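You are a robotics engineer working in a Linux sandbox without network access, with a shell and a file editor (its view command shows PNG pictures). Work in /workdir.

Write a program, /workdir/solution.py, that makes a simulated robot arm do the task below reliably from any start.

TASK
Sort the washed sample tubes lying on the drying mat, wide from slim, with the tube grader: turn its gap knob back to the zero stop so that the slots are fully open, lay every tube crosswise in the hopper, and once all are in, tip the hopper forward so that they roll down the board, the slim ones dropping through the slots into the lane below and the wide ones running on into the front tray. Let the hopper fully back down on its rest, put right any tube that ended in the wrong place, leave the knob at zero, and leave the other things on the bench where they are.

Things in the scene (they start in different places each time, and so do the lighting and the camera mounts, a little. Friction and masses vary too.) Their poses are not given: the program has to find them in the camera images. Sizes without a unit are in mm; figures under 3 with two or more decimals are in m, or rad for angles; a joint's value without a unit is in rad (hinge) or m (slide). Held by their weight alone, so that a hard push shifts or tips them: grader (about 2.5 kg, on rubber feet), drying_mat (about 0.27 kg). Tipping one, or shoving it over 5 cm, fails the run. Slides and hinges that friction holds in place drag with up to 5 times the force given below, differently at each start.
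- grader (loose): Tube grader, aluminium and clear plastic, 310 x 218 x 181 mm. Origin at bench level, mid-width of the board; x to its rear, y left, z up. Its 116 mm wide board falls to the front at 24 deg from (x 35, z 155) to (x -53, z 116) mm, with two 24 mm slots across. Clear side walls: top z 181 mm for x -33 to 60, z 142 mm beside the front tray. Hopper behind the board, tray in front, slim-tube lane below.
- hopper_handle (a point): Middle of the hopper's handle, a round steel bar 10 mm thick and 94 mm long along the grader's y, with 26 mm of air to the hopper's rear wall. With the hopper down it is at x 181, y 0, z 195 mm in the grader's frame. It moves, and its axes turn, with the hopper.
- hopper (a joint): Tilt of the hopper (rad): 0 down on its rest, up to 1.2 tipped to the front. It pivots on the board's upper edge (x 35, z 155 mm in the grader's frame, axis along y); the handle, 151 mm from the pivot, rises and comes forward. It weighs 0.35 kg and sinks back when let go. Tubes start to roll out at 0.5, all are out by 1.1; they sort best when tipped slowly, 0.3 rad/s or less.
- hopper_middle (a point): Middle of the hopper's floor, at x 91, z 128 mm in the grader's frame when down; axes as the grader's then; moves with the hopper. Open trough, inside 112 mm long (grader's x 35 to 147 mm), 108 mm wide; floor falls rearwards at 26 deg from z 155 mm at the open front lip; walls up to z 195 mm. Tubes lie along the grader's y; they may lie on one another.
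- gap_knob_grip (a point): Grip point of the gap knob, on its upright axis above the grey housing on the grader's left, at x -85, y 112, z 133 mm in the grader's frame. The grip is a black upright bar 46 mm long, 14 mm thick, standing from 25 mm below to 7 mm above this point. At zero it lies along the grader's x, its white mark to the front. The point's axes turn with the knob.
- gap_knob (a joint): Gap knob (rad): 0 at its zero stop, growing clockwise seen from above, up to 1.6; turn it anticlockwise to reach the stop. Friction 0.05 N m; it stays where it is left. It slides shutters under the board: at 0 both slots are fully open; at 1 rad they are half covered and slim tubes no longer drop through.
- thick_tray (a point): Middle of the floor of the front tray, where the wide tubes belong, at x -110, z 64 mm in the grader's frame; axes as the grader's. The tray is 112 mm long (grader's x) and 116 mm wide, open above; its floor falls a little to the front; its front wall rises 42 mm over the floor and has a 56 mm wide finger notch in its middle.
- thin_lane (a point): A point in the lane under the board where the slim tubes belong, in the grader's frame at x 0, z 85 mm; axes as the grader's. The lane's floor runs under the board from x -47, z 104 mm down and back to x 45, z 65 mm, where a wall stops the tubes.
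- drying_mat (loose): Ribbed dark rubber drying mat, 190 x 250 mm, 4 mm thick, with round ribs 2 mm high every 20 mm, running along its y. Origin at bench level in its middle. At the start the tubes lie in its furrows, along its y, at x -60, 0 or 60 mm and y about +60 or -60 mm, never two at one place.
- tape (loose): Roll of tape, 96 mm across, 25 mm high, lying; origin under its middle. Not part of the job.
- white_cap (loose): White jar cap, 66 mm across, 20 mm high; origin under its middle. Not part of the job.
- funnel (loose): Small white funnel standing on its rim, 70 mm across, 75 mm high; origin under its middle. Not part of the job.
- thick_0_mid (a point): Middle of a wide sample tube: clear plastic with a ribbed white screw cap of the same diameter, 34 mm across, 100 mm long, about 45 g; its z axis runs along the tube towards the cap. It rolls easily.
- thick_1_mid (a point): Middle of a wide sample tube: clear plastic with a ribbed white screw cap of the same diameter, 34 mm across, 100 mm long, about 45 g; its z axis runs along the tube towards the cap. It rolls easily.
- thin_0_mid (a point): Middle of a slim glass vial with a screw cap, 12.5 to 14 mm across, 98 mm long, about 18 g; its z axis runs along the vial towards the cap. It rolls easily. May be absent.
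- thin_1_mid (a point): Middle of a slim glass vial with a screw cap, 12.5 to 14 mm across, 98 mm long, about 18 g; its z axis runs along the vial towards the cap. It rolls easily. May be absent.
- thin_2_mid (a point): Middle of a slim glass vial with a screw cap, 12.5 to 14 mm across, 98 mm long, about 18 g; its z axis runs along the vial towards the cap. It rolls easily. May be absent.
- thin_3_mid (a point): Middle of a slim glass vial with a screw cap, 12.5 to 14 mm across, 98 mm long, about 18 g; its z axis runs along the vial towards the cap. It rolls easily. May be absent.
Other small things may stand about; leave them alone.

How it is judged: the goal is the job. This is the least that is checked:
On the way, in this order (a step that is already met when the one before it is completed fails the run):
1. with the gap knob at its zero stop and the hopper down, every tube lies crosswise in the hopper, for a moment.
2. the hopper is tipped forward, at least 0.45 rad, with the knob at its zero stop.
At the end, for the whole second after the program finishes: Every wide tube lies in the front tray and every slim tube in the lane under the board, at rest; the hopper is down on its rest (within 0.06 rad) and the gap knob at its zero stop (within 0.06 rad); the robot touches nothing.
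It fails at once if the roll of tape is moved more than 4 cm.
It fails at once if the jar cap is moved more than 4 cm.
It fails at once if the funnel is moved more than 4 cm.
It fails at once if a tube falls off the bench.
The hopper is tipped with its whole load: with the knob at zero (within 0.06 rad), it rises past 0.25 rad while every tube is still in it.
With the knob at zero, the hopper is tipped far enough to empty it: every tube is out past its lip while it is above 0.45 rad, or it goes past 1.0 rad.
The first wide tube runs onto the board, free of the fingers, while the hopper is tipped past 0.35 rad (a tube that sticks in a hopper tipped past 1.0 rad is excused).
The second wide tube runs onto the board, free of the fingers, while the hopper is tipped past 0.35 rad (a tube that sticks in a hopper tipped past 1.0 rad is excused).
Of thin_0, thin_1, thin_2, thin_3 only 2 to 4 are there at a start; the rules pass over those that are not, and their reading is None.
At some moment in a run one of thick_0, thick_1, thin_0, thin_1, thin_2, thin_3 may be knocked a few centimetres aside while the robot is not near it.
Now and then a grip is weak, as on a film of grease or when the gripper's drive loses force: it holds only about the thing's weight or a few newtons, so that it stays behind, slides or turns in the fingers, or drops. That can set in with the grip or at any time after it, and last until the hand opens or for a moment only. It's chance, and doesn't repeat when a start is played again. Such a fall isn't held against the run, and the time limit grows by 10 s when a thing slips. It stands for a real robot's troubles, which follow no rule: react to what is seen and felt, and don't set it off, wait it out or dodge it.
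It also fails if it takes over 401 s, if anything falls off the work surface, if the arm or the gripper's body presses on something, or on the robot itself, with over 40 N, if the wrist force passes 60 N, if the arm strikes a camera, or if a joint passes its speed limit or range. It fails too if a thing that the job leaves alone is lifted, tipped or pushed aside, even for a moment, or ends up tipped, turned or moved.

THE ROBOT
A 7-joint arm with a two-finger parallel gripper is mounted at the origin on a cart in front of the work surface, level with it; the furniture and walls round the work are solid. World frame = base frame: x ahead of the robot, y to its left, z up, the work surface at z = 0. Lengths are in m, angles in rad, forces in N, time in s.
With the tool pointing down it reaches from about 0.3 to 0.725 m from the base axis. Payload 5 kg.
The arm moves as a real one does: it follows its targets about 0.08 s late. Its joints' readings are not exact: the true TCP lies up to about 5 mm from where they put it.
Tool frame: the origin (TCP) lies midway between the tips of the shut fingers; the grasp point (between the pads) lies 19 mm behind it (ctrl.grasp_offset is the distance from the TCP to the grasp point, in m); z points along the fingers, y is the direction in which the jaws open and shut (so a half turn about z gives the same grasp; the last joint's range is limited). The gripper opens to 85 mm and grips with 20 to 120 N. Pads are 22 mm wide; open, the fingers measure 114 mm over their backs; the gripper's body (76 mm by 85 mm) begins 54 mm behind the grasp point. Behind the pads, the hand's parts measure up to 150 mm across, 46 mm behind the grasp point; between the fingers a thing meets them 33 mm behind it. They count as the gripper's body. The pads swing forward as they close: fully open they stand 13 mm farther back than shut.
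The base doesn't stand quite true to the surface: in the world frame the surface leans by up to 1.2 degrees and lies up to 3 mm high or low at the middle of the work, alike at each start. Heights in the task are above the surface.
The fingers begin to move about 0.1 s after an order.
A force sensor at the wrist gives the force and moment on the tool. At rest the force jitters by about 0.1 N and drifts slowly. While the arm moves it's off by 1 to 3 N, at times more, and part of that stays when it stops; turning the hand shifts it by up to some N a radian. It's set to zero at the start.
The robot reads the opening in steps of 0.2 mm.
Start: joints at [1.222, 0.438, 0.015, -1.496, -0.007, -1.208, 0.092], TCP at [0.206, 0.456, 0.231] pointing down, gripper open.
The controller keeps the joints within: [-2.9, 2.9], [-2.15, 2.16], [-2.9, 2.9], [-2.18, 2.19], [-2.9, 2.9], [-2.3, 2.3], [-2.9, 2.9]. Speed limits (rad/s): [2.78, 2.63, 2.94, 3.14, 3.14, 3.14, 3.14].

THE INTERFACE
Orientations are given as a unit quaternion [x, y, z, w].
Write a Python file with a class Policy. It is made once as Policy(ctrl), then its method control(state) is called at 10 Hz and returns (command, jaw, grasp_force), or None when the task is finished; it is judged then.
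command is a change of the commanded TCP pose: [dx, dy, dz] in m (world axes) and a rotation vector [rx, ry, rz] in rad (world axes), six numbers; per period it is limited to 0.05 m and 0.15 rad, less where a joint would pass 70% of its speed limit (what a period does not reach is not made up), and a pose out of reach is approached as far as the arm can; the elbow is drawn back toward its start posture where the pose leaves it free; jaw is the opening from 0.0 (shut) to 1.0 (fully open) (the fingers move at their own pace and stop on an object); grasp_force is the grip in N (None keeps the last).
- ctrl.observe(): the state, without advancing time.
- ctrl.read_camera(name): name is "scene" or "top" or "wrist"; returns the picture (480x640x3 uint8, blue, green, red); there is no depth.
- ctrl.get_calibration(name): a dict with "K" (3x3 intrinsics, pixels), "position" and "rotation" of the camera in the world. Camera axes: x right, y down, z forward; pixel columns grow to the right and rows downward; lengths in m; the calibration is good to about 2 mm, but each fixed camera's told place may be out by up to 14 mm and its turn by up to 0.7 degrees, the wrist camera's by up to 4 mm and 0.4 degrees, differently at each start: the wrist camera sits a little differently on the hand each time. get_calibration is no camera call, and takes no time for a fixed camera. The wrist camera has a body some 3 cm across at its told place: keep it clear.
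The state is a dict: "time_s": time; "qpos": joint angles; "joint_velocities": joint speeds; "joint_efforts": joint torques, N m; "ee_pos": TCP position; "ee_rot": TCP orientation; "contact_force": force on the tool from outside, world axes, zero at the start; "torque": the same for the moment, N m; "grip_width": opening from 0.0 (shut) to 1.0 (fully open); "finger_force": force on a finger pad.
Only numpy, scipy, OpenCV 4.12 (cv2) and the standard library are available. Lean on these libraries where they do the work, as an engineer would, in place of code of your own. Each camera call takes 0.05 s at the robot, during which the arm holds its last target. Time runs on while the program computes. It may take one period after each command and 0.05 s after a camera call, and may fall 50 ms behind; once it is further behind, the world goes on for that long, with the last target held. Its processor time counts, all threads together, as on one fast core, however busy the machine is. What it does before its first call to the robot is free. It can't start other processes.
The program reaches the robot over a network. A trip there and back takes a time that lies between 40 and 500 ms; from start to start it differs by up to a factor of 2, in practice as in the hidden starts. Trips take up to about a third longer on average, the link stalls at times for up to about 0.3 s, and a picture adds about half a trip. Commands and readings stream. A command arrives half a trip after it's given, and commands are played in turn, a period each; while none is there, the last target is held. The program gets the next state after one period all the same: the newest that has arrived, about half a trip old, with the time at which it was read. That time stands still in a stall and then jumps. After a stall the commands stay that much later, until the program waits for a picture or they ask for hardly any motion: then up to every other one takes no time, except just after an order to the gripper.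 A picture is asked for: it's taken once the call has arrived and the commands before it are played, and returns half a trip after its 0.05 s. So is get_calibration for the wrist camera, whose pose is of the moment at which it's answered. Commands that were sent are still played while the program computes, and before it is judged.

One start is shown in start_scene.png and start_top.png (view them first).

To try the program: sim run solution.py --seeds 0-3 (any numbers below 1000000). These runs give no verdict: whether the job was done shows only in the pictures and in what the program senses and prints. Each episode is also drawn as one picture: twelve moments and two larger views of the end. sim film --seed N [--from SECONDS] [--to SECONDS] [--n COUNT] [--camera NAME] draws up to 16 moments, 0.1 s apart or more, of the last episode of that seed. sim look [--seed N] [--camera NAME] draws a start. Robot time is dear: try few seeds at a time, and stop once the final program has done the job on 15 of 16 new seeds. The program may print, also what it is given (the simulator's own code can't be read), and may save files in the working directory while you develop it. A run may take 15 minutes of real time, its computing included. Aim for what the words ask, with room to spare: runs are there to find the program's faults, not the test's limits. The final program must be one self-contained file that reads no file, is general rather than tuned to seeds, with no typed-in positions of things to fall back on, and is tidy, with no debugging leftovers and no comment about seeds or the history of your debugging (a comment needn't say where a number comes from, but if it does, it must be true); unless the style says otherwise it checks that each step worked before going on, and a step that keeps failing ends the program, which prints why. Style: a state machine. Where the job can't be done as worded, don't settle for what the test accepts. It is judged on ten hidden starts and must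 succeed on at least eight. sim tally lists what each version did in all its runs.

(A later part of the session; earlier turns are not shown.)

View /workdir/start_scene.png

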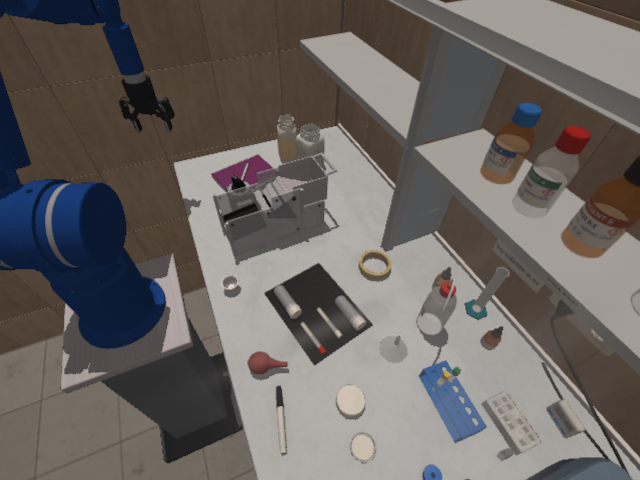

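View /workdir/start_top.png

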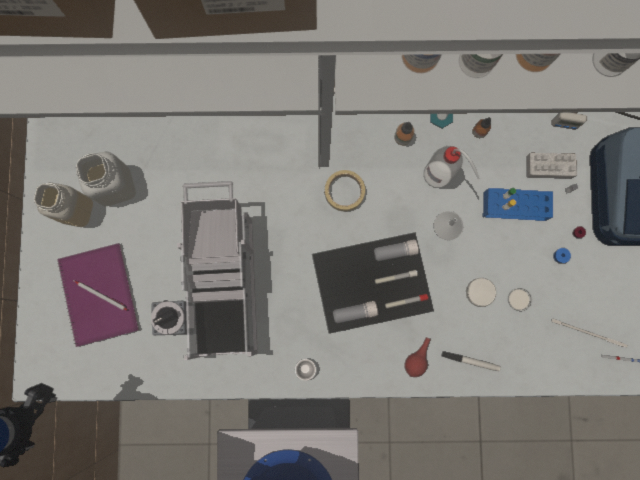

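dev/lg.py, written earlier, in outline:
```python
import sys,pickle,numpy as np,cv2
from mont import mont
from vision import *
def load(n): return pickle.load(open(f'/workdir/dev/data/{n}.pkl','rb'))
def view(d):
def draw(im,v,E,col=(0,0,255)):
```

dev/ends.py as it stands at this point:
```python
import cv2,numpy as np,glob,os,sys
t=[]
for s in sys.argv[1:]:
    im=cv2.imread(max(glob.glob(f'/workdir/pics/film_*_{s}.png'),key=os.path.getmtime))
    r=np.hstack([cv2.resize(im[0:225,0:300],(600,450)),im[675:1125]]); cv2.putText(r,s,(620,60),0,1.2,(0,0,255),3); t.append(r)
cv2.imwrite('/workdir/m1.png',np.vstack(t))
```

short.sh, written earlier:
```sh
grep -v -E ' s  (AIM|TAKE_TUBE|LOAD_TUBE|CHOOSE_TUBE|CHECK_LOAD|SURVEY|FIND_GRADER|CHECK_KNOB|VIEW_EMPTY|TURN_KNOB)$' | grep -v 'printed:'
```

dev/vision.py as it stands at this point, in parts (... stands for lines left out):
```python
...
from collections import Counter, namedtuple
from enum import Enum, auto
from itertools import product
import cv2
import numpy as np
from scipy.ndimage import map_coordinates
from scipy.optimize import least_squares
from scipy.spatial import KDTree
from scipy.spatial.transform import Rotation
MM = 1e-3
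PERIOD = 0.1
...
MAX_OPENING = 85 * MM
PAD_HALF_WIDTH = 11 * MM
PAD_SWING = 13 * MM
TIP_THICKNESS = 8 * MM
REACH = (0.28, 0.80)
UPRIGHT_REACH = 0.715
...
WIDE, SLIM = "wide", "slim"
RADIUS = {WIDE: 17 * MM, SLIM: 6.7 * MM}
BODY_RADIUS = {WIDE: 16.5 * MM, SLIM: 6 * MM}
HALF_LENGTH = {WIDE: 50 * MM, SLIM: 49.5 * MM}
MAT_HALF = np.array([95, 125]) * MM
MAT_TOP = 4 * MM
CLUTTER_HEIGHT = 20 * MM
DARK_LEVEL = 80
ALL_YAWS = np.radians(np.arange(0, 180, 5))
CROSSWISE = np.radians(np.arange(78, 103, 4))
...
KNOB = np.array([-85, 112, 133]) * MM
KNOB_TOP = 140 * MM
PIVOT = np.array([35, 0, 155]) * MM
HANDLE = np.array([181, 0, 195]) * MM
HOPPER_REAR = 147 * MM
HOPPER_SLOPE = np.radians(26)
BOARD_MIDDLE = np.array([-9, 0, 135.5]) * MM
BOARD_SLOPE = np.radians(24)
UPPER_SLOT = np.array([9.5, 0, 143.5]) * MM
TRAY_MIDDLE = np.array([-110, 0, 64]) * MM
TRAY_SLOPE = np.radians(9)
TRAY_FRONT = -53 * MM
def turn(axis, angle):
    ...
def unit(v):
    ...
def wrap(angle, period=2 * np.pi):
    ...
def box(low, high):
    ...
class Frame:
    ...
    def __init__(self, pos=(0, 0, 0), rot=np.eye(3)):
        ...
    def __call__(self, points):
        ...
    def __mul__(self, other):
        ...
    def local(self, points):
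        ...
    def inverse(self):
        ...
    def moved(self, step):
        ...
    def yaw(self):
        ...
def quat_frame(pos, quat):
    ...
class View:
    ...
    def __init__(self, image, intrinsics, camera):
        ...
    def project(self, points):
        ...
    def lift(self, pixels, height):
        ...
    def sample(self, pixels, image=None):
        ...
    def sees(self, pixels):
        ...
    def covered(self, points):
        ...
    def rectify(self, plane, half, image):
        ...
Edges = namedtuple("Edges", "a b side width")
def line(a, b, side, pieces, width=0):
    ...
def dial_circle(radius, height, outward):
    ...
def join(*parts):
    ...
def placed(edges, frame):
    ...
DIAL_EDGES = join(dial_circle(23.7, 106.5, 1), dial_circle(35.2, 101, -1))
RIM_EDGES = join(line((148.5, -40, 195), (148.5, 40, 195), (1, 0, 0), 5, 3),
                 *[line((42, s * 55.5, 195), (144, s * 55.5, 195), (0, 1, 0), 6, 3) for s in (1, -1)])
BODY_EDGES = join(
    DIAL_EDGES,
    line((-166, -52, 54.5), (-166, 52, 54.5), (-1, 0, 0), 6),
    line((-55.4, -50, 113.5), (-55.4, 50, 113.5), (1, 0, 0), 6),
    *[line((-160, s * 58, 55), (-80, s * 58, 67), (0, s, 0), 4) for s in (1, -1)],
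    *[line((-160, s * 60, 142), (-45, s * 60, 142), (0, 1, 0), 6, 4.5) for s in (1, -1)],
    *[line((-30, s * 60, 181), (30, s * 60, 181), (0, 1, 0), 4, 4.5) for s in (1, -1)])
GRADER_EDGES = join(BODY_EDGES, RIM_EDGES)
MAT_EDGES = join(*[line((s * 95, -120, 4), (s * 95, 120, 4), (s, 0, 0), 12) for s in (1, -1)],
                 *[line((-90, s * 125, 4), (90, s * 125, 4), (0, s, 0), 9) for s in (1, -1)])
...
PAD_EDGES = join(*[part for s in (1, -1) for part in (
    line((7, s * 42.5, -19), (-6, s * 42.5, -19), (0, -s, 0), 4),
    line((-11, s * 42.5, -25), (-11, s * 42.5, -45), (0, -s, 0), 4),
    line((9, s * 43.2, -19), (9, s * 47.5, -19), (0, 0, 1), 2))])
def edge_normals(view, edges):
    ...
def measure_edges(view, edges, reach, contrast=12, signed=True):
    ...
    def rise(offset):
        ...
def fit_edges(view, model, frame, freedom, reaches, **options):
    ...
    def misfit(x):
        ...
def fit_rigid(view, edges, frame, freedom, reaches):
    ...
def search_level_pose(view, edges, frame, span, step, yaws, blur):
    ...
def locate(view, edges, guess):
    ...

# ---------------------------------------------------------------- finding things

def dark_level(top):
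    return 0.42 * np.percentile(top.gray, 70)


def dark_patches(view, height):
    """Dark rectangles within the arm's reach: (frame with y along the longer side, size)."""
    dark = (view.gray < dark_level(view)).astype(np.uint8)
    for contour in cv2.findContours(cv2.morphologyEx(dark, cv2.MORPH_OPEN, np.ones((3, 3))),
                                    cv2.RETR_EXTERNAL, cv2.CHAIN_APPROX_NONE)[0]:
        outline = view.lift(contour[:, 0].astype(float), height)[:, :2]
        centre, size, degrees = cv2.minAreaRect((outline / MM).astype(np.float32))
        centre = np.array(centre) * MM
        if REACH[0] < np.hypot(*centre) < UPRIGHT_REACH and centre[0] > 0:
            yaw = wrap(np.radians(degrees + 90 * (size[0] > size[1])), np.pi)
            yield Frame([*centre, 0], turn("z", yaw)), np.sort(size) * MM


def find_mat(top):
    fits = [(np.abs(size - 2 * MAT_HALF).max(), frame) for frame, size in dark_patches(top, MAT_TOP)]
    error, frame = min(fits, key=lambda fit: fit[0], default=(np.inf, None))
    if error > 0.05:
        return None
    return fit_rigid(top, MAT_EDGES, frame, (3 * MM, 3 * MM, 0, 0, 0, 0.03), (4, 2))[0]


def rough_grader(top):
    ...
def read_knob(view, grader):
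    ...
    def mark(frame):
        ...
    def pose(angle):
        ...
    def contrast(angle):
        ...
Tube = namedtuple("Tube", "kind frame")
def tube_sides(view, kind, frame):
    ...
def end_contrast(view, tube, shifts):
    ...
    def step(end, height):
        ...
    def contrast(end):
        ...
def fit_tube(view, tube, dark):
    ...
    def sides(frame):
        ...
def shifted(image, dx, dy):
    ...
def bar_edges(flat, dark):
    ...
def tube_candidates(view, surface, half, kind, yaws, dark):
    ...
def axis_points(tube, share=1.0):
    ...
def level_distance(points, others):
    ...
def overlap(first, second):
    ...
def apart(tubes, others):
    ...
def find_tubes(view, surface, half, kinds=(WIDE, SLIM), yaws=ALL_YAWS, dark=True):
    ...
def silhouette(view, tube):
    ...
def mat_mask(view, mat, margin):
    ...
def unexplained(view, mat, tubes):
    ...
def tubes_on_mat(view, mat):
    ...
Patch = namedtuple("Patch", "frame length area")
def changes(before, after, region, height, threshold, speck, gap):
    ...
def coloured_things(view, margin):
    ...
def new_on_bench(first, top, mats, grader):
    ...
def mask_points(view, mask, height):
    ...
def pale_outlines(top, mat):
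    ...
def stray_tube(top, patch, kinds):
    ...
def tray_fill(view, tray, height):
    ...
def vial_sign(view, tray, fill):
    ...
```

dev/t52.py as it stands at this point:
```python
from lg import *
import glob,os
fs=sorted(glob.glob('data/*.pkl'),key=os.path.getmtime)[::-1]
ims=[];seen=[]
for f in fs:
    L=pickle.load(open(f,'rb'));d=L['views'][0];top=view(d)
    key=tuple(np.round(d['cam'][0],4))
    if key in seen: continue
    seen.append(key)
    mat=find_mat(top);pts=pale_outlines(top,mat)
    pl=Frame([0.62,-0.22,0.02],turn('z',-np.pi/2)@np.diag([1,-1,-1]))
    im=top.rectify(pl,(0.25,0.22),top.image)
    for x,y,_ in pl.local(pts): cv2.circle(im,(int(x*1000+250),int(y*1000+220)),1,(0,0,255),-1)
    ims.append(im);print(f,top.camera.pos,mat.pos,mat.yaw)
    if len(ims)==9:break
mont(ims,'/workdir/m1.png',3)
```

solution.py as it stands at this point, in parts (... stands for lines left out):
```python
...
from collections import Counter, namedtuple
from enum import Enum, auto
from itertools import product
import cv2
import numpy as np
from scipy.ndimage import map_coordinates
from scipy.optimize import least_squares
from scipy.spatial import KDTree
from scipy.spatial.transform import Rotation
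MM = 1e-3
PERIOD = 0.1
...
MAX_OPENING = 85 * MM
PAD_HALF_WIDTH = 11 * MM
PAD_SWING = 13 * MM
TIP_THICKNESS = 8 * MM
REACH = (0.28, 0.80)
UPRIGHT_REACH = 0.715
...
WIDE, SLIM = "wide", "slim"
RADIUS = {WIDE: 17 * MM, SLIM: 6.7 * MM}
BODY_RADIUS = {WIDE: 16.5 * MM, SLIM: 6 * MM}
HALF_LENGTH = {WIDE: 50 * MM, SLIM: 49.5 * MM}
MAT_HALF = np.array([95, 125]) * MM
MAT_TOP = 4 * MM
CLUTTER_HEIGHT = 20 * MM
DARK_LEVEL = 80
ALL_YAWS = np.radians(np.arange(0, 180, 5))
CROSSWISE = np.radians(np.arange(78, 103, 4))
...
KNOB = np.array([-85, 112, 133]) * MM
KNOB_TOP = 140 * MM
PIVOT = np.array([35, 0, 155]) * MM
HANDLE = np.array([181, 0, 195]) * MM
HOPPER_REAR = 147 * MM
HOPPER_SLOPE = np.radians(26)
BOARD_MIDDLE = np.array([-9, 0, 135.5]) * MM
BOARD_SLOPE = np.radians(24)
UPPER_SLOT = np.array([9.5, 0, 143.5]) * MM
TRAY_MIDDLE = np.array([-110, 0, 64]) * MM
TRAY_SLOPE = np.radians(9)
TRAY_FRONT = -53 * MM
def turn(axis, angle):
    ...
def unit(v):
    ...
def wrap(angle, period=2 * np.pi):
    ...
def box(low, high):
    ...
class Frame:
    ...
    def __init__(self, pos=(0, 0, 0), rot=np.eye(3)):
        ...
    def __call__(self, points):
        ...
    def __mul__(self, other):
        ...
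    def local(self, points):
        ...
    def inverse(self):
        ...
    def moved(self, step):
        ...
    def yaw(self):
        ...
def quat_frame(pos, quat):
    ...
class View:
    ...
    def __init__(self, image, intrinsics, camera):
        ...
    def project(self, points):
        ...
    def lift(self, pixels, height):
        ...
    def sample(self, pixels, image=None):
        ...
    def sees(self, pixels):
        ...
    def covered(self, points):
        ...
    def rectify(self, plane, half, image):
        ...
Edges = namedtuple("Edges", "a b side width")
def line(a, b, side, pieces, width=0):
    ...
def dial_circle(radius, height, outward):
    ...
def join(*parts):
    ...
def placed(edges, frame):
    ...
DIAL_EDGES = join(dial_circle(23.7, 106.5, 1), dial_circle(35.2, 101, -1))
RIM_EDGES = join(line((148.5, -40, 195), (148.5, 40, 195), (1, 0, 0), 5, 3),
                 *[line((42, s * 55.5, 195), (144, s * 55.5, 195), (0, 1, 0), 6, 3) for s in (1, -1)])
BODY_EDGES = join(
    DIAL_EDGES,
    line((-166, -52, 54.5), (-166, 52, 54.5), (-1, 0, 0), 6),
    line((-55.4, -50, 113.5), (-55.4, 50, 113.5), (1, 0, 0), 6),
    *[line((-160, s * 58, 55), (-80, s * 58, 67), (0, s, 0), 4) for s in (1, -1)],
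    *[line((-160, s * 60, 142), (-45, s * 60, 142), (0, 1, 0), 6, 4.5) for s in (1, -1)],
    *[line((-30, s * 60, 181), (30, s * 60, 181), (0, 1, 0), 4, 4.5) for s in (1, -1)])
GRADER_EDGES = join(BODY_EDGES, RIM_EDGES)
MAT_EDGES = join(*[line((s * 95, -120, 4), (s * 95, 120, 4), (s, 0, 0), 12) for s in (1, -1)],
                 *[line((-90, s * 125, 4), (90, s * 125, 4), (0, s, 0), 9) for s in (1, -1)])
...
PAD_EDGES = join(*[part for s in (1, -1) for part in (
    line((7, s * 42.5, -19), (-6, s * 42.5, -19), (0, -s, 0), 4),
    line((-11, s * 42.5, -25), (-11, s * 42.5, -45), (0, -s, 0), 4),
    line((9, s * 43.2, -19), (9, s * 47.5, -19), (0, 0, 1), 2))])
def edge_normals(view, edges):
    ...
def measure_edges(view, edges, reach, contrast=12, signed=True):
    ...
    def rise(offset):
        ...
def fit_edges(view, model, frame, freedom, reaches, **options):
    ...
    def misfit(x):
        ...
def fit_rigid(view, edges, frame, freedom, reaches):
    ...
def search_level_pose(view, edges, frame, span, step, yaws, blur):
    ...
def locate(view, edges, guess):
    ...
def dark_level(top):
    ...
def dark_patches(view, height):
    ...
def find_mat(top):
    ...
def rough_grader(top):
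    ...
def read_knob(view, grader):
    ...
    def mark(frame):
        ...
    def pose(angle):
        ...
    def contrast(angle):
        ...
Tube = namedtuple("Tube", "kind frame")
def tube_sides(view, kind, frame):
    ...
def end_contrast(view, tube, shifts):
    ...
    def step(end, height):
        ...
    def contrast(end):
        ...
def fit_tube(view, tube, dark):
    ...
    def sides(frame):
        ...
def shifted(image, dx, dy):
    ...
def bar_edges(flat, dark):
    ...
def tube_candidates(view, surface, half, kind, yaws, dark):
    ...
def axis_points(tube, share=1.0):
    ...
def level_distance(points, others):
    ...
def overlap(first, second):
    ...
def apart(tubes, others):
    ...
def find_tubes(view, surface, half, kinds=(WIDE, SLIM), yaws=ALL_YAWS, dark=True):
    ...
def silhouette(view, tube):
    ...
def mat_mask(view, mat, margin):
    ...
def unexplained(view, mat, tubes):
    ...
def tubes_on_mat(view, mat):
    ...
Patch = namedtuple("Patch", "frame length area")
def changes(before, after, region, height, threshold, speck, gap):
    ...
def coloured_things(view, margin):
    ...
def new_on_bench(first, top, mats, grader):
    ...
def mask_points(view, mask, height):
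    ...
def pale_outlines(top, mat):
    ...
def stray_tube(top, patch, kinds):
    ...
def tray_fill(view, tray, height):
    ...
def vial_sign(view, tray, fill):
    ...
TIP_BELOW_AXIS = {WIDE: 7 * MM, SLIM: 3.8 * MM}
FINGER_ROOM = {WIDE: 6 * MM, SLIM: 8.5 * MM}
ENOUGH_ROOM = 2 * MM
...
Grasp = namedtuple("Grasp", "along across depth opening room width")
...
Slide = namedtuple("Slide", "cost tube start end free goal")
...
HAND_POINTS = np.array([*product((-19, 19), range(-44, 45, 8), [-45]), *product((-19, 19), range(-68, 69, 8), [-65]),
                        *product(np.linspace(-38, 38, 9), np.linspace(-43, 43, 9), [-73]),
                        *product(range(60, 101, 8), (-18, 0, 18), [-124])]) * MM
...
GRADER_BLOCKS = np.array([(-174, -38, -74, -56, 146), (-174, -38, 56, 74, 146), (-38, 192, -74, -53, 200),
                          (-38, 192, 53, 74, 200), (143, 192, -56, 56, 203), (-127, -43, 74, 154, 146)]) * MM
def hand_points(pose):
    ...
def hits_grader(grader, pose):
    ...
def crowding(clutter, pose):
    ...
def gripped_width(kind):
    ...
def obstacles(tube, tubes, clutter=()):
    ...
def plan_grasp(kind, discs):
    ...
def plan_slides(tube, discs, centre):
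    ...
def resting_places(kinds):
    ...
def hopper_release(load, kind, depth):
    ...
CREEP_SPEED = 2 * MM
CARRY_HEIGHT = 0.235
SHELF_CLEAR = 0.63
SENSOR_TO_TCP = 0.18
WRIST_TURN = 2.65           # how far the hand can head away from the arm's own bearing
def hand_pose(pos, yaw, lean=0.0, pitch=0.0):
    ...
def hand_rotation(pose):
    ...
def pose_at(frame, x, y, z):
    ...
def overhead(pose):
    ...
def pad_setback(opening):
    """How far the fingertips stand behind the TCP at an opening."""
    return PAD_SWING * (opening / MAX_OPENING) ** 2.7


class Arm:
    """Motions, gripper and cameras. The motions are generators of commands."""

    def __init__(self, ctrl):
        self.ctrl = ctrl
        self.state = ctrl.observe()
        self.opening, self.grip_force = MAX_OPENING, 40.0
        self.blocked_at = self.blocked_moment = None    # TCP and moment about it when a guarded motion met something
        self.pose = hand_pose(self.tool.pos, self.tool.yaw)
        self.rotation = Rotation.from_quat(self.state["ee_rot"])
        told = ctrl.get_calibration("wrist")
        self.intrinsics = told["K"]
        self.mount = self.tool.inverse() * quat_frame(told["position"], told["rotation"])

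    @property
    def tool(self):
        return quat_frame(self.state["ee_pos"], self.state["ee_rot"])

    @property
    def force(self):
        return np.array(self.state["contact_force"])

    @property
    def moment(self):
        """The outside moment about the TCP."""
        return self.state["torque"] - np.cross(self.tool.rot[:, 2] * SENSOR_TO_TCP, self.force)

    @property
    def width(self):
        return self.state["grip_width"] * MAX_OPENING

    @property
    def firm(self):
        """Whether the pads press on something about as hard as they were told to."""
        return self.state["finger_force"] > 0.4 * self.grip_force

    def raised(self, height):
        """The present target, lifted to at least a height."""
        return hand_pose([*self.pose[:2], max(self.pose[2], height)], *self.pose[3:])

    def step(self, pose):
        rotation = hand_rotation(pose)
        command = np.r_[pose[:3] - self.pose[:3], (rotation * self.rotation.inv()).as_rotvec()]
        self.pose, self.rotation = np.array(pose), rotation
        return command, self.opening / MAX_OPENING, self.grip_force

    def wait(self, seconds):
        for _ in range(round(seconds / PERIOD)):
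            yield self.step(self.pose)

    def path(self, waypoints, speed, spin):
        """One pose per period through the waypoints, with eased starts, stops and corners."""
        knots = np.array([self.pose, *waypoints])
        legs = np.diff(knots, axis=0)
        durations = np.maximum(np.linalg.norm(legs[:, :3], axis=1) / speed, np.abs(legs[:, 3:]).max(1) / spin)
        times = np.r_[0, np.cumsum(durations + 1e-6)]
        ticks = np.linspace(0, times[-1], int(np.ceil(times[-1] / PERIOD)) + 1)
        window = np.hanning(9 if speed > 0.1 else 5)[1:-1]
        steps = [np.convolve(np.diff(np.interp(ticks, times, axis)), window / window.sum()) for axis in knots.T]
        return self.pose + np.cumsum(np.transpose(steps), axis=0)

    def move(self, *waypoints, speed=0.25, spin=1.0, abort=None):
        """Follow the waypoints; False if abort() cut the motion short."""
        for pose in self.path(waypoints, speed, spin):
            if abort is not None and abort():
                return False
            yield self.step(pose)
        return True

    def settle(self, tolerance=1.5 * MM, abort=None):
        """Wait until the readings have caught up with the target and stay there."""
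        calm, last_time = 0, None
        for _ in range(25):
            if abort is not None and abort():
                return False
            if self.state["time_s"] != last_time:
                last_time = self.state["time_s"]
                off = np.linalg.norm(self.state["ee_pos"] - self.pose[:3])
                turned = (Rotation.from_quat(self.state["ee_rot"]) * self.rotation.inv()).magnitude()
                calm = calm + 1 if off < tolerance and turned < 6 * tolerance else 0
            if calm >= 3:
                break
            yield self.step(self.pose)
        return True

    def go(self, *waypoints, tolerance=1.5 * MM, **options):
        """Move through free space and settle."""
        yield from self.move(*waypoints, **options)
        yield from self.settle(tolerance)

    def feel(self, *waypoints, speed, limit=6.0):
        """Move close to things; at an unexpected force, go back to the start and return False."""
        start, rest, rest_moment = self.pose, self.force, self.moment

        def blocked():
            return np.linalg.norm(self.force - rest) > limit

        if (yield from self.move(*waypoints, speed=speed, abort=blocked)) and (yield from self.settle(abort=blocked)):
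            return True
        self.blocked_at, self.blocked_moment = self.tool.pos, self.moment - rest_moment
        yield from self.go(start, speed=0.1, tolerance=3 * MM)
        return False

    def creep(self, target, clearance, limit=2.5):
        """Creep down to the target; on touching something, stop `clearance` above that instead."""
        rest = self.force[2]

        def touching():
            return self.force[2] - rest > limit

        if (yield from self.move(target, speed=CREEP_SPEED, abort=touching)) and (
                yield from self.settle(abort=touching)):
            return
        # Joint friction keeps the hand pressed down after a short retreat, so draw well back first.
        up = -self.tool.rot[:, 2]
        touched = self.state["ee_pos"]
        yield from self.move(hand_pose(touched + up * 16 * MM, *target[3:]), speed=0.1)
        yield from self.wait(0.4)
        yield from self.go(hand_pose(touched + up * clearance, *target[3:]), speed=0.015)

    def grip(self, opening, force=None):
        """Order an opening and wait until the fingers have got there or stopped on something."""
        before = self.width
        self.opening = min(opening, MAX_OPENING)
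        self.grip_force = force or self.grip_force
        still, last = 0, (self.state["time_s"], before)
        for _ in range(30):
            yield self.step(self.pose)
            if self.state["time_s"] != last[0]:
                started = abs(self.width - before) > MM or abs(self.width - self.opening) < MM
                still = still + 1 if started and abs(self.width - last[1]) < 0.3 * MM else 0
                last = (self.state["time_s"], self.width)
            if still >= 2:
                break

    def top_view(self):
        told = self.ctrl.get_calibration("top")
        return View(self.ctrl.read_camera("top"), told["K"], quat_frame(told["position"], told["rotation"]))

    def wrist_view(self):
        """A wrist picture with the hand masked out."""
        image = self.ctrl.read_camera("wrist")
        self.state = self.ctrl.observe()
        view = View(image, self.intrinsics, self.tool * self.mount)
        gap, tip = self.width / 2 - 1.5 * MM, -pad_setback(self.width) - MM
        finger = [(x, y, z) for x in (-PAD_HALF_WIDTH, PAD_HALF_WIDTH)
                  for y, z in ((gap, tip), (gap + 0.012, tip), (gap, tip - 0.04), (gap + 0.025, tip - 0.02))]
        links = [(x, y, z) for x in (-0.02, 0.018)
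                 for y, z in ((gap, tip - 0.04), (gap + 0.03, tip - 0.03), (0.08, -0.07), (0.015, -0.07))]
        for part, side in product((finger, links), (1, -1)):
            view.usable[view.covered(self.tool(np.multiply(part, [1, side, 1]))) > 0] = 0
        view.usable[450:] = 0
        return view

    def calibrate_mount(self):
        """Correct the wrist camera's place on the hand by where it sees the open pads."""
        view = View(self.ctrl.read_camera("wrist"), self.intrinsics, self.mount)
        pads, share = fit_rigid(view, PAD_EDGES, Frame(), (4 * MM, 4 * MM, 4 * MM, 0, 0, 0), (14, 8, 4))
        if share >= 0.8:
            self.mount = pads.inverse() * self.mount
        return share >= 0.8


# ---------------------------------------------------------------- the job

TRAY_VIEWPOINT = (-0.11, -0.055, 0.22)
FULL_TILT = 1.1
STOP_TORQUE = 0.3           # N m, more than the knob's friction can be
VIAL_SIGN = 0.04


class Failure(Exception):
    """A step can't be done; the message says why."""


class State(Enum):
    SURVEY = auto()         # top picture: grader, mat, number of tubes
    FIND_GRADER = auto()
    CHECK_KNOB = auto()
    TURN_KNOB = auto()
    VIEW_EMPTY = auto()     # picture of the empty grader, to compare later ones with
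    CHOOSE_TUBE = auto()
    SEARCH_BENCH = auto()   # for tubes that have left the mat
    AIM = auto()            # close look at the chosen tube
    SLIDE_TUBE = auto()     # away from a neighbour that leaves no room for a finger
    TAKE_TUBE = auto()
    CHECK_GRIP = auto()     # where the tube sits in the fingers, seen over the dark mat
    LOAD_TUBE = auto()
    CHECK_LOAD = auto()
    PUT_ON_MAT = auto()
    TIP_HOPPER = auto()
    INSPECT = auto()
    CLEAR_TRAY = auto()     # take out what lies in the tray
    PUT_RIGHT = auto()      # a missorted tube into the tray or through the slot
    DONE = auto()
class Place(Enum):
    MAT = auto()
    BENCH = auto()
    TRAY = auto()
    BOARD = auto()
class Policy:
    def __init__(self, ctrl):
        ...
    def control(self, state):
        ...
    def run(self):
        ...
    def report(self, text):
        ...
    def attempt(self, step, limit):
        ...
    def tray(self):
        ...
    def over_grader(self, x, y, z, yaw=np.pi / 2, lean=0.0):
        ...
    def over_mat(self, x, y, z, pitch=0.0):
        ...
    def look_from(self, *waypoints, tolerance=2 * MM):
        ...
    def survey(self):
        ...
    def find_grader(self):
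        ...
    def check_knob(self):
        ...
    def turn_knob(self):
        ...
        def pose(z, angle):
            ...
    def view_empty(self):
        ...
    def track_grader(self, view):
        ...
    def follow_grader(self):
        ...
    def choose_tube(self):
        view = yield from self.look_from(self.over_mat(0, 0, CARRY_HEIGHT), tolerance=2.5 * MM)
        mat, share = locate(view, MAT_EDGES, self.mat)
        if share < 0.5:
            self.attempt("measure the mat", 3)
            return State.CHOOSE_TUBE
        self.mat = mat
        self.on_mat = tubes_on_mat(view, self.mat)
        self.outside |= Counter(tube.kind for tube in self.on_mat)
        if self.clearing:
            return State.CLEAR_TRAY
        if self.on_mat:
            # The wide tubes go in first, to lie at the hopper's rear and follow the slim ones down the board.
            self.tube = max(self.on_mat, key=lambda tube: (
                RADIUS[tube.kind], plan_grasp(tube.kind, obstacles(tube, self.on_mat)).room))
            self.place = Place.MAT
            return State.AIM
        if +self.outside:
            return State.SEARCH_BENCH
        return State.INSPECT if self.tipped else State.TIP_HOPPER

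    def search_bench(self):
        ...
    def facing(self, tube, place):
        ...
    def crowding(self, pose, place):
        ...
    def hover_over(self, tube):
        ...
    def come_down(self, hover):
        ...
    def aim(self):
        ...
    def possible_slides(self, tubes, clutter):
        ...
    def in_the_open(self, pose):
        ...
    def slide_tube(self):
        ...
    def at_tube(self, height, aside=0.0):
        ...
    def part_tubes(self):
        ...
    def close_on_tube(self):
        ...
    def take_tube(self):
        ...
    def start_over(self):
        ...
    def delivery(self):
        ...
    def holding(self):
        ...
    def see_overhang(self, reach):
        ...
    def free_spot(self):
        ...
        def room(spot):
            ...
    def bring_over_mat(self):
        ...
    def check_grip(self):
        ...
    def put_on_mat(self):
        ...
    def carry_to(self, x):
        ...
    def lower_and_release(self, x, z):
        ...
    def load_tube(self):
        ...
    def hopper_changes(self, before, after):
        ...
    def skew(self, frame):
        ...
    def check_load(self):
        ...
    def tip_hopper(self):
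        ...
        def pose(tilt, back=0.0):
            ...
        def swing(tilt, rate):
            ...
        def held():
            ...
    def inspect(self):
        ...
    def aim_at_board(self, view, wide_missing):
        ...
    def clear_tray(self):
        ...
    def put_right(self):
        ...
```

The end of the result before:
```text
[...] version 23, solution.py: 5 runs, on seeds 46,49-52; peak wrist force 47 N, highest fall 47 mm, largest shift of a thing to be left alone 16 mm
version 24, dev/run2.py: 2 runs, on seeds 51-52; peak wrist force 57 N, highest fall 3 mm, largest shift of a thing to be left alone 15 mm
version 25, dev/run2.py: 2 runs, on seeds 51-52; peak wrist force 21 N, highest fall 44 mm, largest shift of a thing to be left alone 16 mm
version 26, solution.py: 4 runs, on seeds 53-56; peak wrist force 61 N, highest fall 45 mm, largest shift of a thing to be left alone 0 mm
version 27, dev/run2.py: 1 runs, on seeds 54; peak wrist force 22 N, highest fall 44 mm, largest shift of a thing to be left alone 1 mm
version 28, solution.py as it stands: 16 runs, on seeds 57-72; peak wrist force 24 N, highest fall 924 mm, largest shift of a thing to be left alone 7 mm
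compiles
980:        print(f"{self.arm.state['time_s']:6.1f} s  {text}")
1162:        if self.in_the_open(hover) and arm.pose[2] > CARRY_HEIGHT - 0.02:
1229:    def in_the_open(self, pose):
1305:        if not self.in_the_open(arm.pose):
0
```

```bash
cd /workdir; tail -25 dev/o_69.txt; timeout 40 sim look --seed 71 --camera top; for s in 69 70 71 72; do timeout 30 sim film --seed $s --n 4 --camera top; done
```

```text
     110.2 s  LOAD_TUBE
     119.4 s  CHECK_LOAD
     121.3 s  CHOOSE_TUBE
     124.3 s  TIP_HOPPER
     149.5 s  INSPECT
     154.0 s  done: the tubes are sorted
seed 71: ran (41.18 s, 0.74 s of it while the program computed)
  peaks (forces smoothed over 0.04 s; joint_speed as a share of its limit): {'wrist_N': 15.75, 'joint_speed': 0.38}
  printed:
       0.1 s  SURVEY
       2.4 s  SURVEY
       4.6 s  SURVEY
       4.6 s  2 wide and 2 slim tubes
       4.6 s  FIND_GRADER
       9.7 s  CHECK_KNOB
      13.8 s  knob seen at 1.27 rad
      13.8 s  TURN_KNOB
      24.5 s  CHECK_KNOB
      26.9 s  knob seen at 0.02 rad, stop felt
      26.9 s  VIEW_EMPTY
      31.4 s  CHOOSE_TUBE
      35.4 s  CHOOSE_TUBE
      36.8 s  CHOOSE_TUBE
      38.2 s  CHOOSE_TUBE
      39.7 s  giving up in CHOOSE_TUBE: could not measure the mat in 3 tries
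picture: /workdir/pics/look_45.png
picture: /workdir/pics/part_46_69.png
picture: /workdir/pics/part_47_70.png
picture: /workdir/pics/part_48_71.png
picture: /workdir/pics/part_49_72.png
```

```bash
cd /workdir; python3 -c "
import cv2,numpy as np
a=[cv2.imread(f'pics/part_{n}.png') for n in ('46_69','47_70','48_71','49_72')]
cv2.imwrite('m1.png',cv2.resize(np.vstack(a),None,fx=1.4,fy=1.4))"; (cd dev; cat vision.py policy.py tail.py > run2.py); timeout 150 sim run dev/run2.py --seeds 71
```

View /workdir/m1.png

View /workdir/pics/look_45.png

```text
seed 71: ran (40.64 s, 0.62 s of it while the program computed)
  peaks (forces smoothed over 0.04 s; joint_speed as a share of its limit): {'wrist_N': 15.28, 'joint_speed': 0.39}
  printed:
       4.5 s  2 wide and 2 slim tubes
    log 93159818
      13.8 s  knob seen at 1.28 rad
      13.8 s  TURN_KNOB
      26.7 s  knob seen at 0.03 rad, stop felt
      39.1 s  giving up in CHOOSE_TUBE: could not measure the mat in 3 tries
    log 93159818
seed 71 drawn, picture: /workdir/pics/film_82_71.png
1 run
```

```text
read_image /workdir/m1.png failed: ret.returncode=1, ret.stderr=b'convert: the picture is 1680x5040 pixels; each side may be at most 4096\n'
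```

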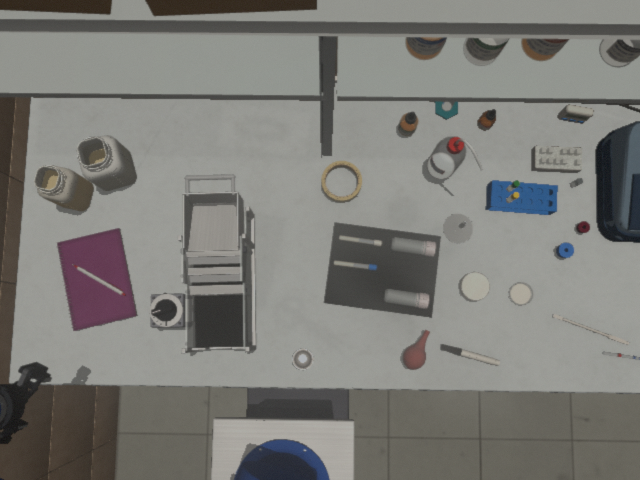

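```bash
cd /workdir/dev; python3 - <<'E'
v=open('vision.py').read()
def rep(a,b):
    global v
    assert v.count(a)==1,a
    v=v.replace(a,b)
rep('''def dark_patches(view, height):''','''def dark_patches(view, height, sheen=1.0):''')
rep("(view.gray < dark_level(view))","(view.gray < sheen * dark_level(view))")
rep('''    fits = [(np.abs(size - 2 * MAT_HALF).max(), frame) for frame, size in dark_patches(top, MAT_TOP)]
    error, frame = min(fits, key=lambda fit: fit[0], default=(np.inf, None))
    if error > 0.05:
''','''    """The dark patch nearest the mat's size. A sheen can make the mat grey, so lighter levels are tried too."""
    fits = [(max(np.abs(size - 2 * MAT_HALF).max(), 12 * MM), frame)
            for sheen in (1.0, 1.25, 1.5) for frame, size in dark_patches(top, MAT_TOP, sheen)]
    error, frame = min(fits, key=lambda fit: fit[0], default=(np.inf, None))
    if error > 0.05:
''')
open('vision.py','w').write(v)
E
cat > t56.py <<'E'
from lg import *
import glob,os,vision_v6 as O
seen=set()
for f in sorted(glob.glob('data/*.pkl'),key=os.path.getmtime)[::-1][:33]:
    L=pickle.load(open(f,'rb'))
    for d in L['views']:
        if d['state'] not in('SURVEY','SEARCH_BENCH'): continue
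        k=(tuple(np.round(d['cam'][0],4)),d['state'],round(d['t']/3))
        if k in seen: continue
        seen.add(k);v=view(d);a,b=O.find_mat(v),find_mat(v)
        diff=None if a is None or b is None else round(np.linalg.norm(a.pos-b.pos)*1e3,1)
        if diff!=0:
            print(f,d['state'],diff,b and show(b),b and [t.kind for t in find_tubes(v,b*Frame([0,0,MAT_TOP]),MAT_HALF,yaws=CROSSWISE)])
print(len(seen))
E
timeout 60 python3 t56.py; cd ..; python3 -c "
import cv2,numpy as np
a=[cv2.imread(f'pics/part_{n}.png') for n in ('46_69','47_70','49_72')]
cv2.imwrite('m1.png',np.hstack([x[:,600:] for x in a]))"
```

View /workdir/m1.png

```text
data/93159818.pkl SURVEY None [ 479.7 -217.     0.  -127.5    0.     0. ] ['slim', 'slim', 'wide', 'wide']
data/93159818.pkl SURVEY None [ 479.7 -216.9    0.  -127.5    0.     0. ] ['slim', 'slim', 'wide', 'wide']
data/93159818.pkl SURVEY 861.1 [ 479.8 -217.     0.  -126.7    0.     0. ] ['slim', 'slim', 'wide', 'wide']
32
```

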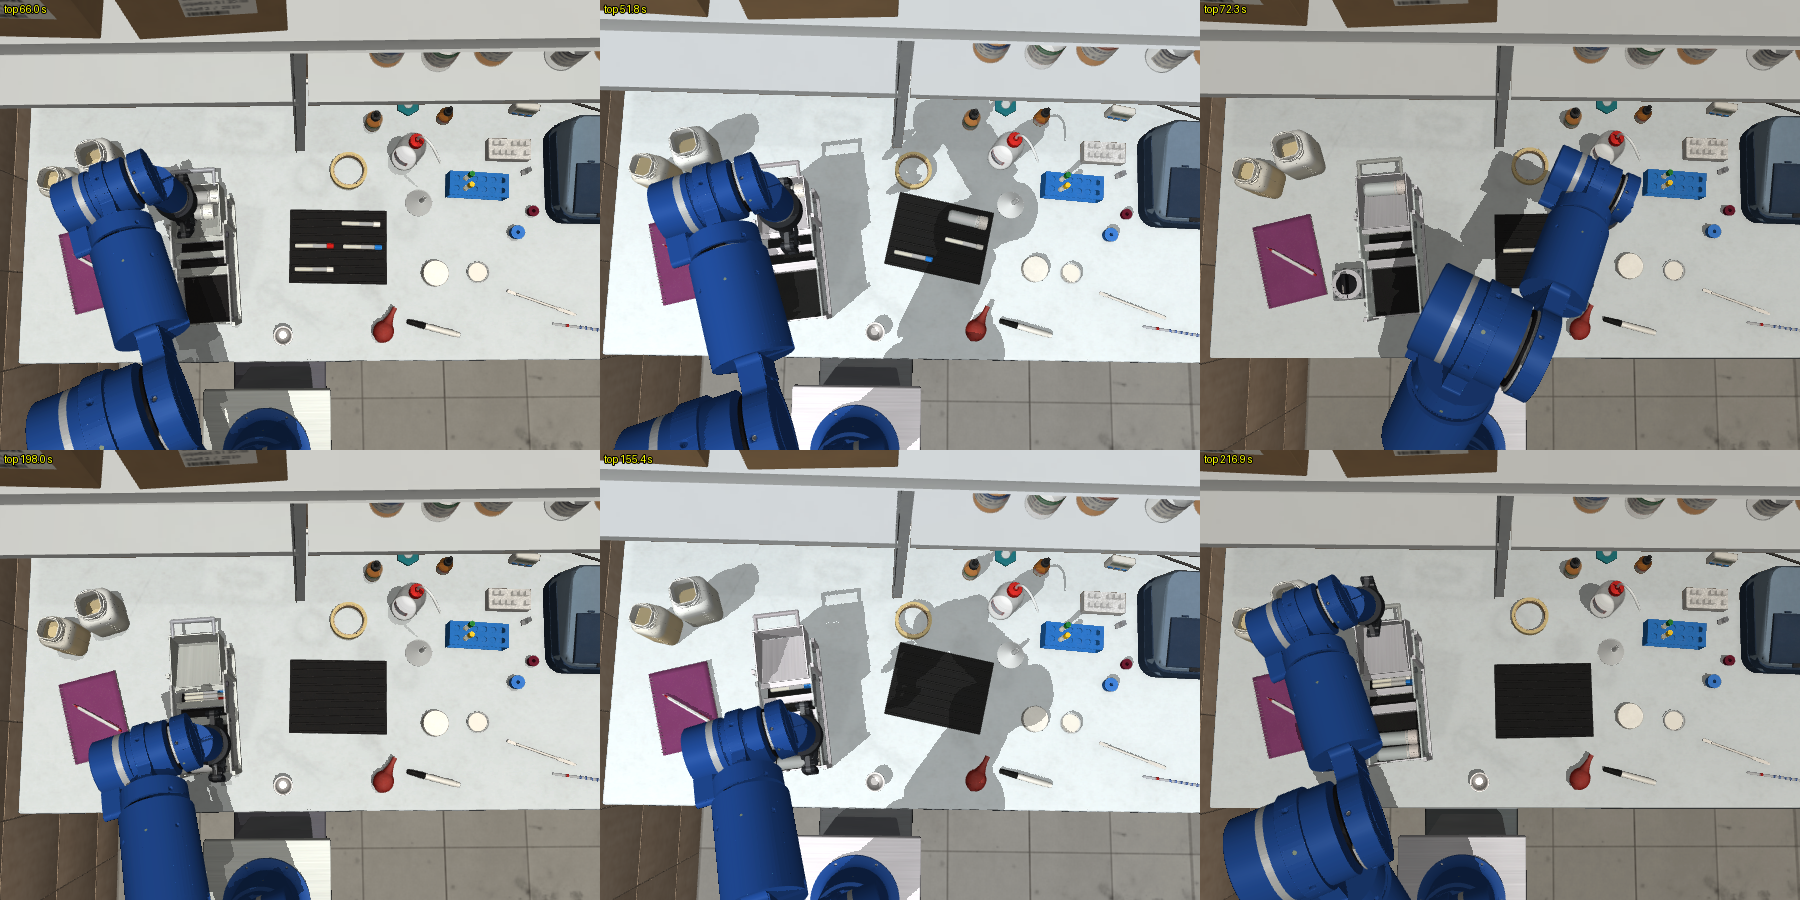

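```bash
cd /workdir; timeout 20 sim film --seed 69 --from 196 --to 198 --n 2 --camera wrist; timeout 20 sim film --seed 70 --from 154 --to 155 --n 2 --camera wrist; cat dev/vision.py dev/policy.py > solution.py; awk 'length>120' solution.py | wc -l; timeout 330 sim run solution.py --seeds 71-72 | tee dev/o_71.txt | sh dev/short.sh; python3 dev/ends.py 71 72; python3 -c "
import cv2,numpy as np,glob
m=cv2.imread('m1.png');a=[cv2.imread(sorted(glob.glob(f'pics/part_5?_{s}.png'))[-1]) for s in (69,70)]
a=np.hstack([cv2.resize(x,(900,round(900*x.shape[0]/x.shape[1]))) for x in a]);cv2.imwrite('m1.png',np.vstack([m,a]))"; timeout 20 sim tally | tail -2
```

View /workdir/m1.png

```text
picture: /workdir/pics/part_50_69.png
picture: /workdir/pics/part_51_70.png
0
seed 71: ran (155.81 s, 5.21 s of it while the program computed)
  peaks (forces smoothed over 0.04 s; joint_speed as a share of its limit): {'wrist_N': 16.5, 'joint_speed': 0.38}
       0.1 s  2 wide and 2 slim tubes
       9.1 s  knob seen at 1.27 rad
      22.2 s  knob seen at 0.03 rad, stop felt
     123.0 s  TIP_HOPPER
     147.8 s  INSPECT
     154.3 s  done: the tubes are sorted
version 29, dev/run2.py: 1 runs, on seeds 71; peak wrist force 15 N, highest fall 0 mm, largest shift of a thing to be left alone 0 mm
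version 30, solution.py as it stands: 2 runs, on seeds 71-72; peak wrist force 31 N, highest fall 36 mm, largest shift of a thing to be left alone 6 mm
Traceback (most recent call last):
  File "/workdir/dev/ends.py", line 4, in <module>
    im=cv2.imread(max(glob.glob(f'/workdir/pics/film_*_{s}.png'),key=os.path.getmtime))
                  ~~~^^^^^^^^^^^^^^^^^^^^^^^^^^^^^^^^^^^^^^^^^^^^^^^^^^^^^^^^^^^^^^^^^
ValueError: max() iterable argument is empty
```

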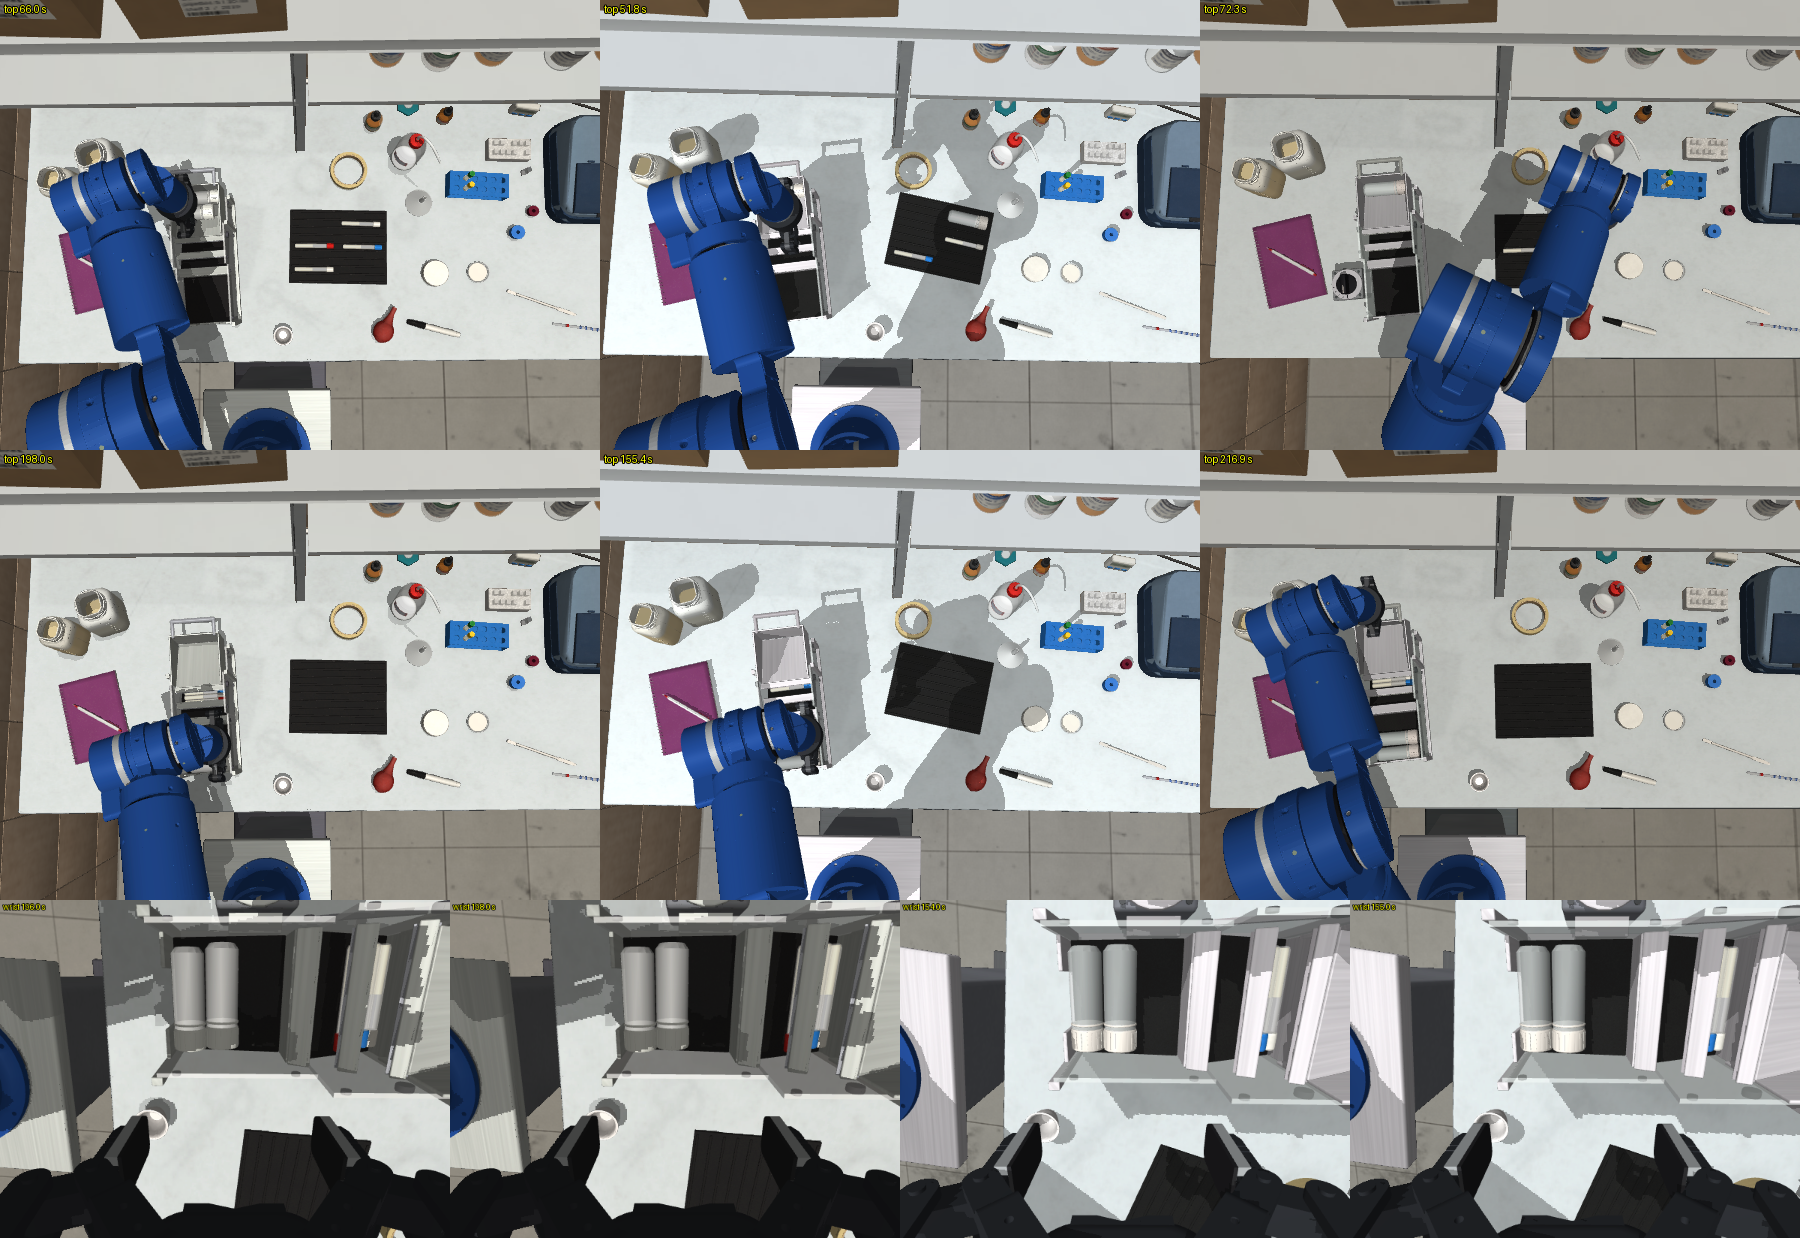

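```bash
cd /workdir; a=$(timeout 25 sim film --seed 71 --from 154 --to 155.8 --n 2 --camera wrist | awk '{print $2}'); b=$(timeout 25 sim film --seed 72 --n 6 --camera top | awk '{print $2}'); python3 -c "
import cv2,numpy as np
x=[cv2.imread(f) for f in ('$a','$b')]
cv2.imwrite('m1.png',np.vstack([cv2.resize(i,(1200,round(1200*i.shape[0]/i.shape[1]))) for i in x]))"; python3 -m py_compile solution.py && echo ok; grep -c -i -E 'seed|debug|pickle' solution.py
```

View /workdir/m1.png

```text
ok
0
```

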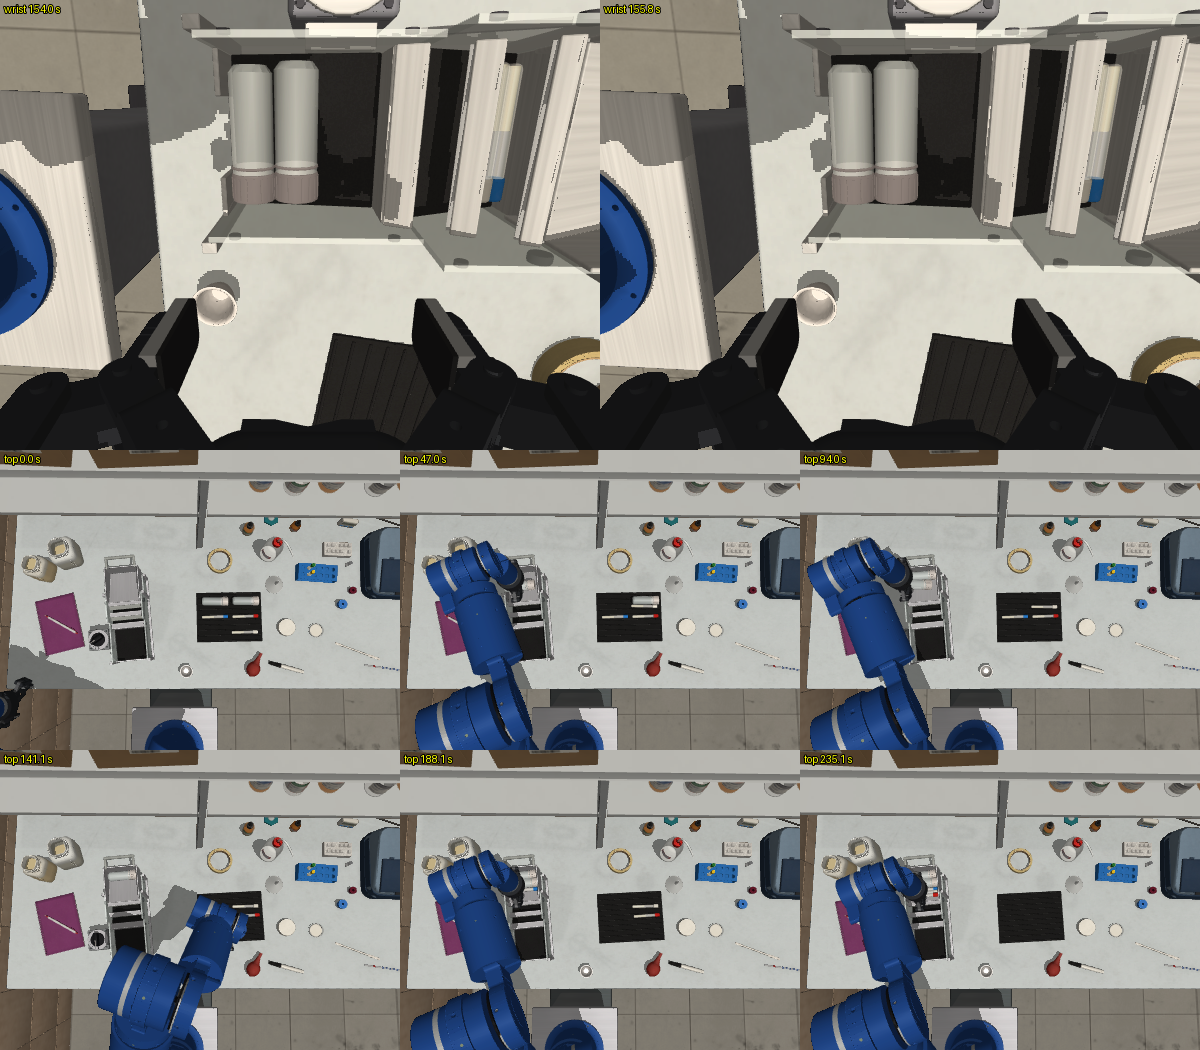

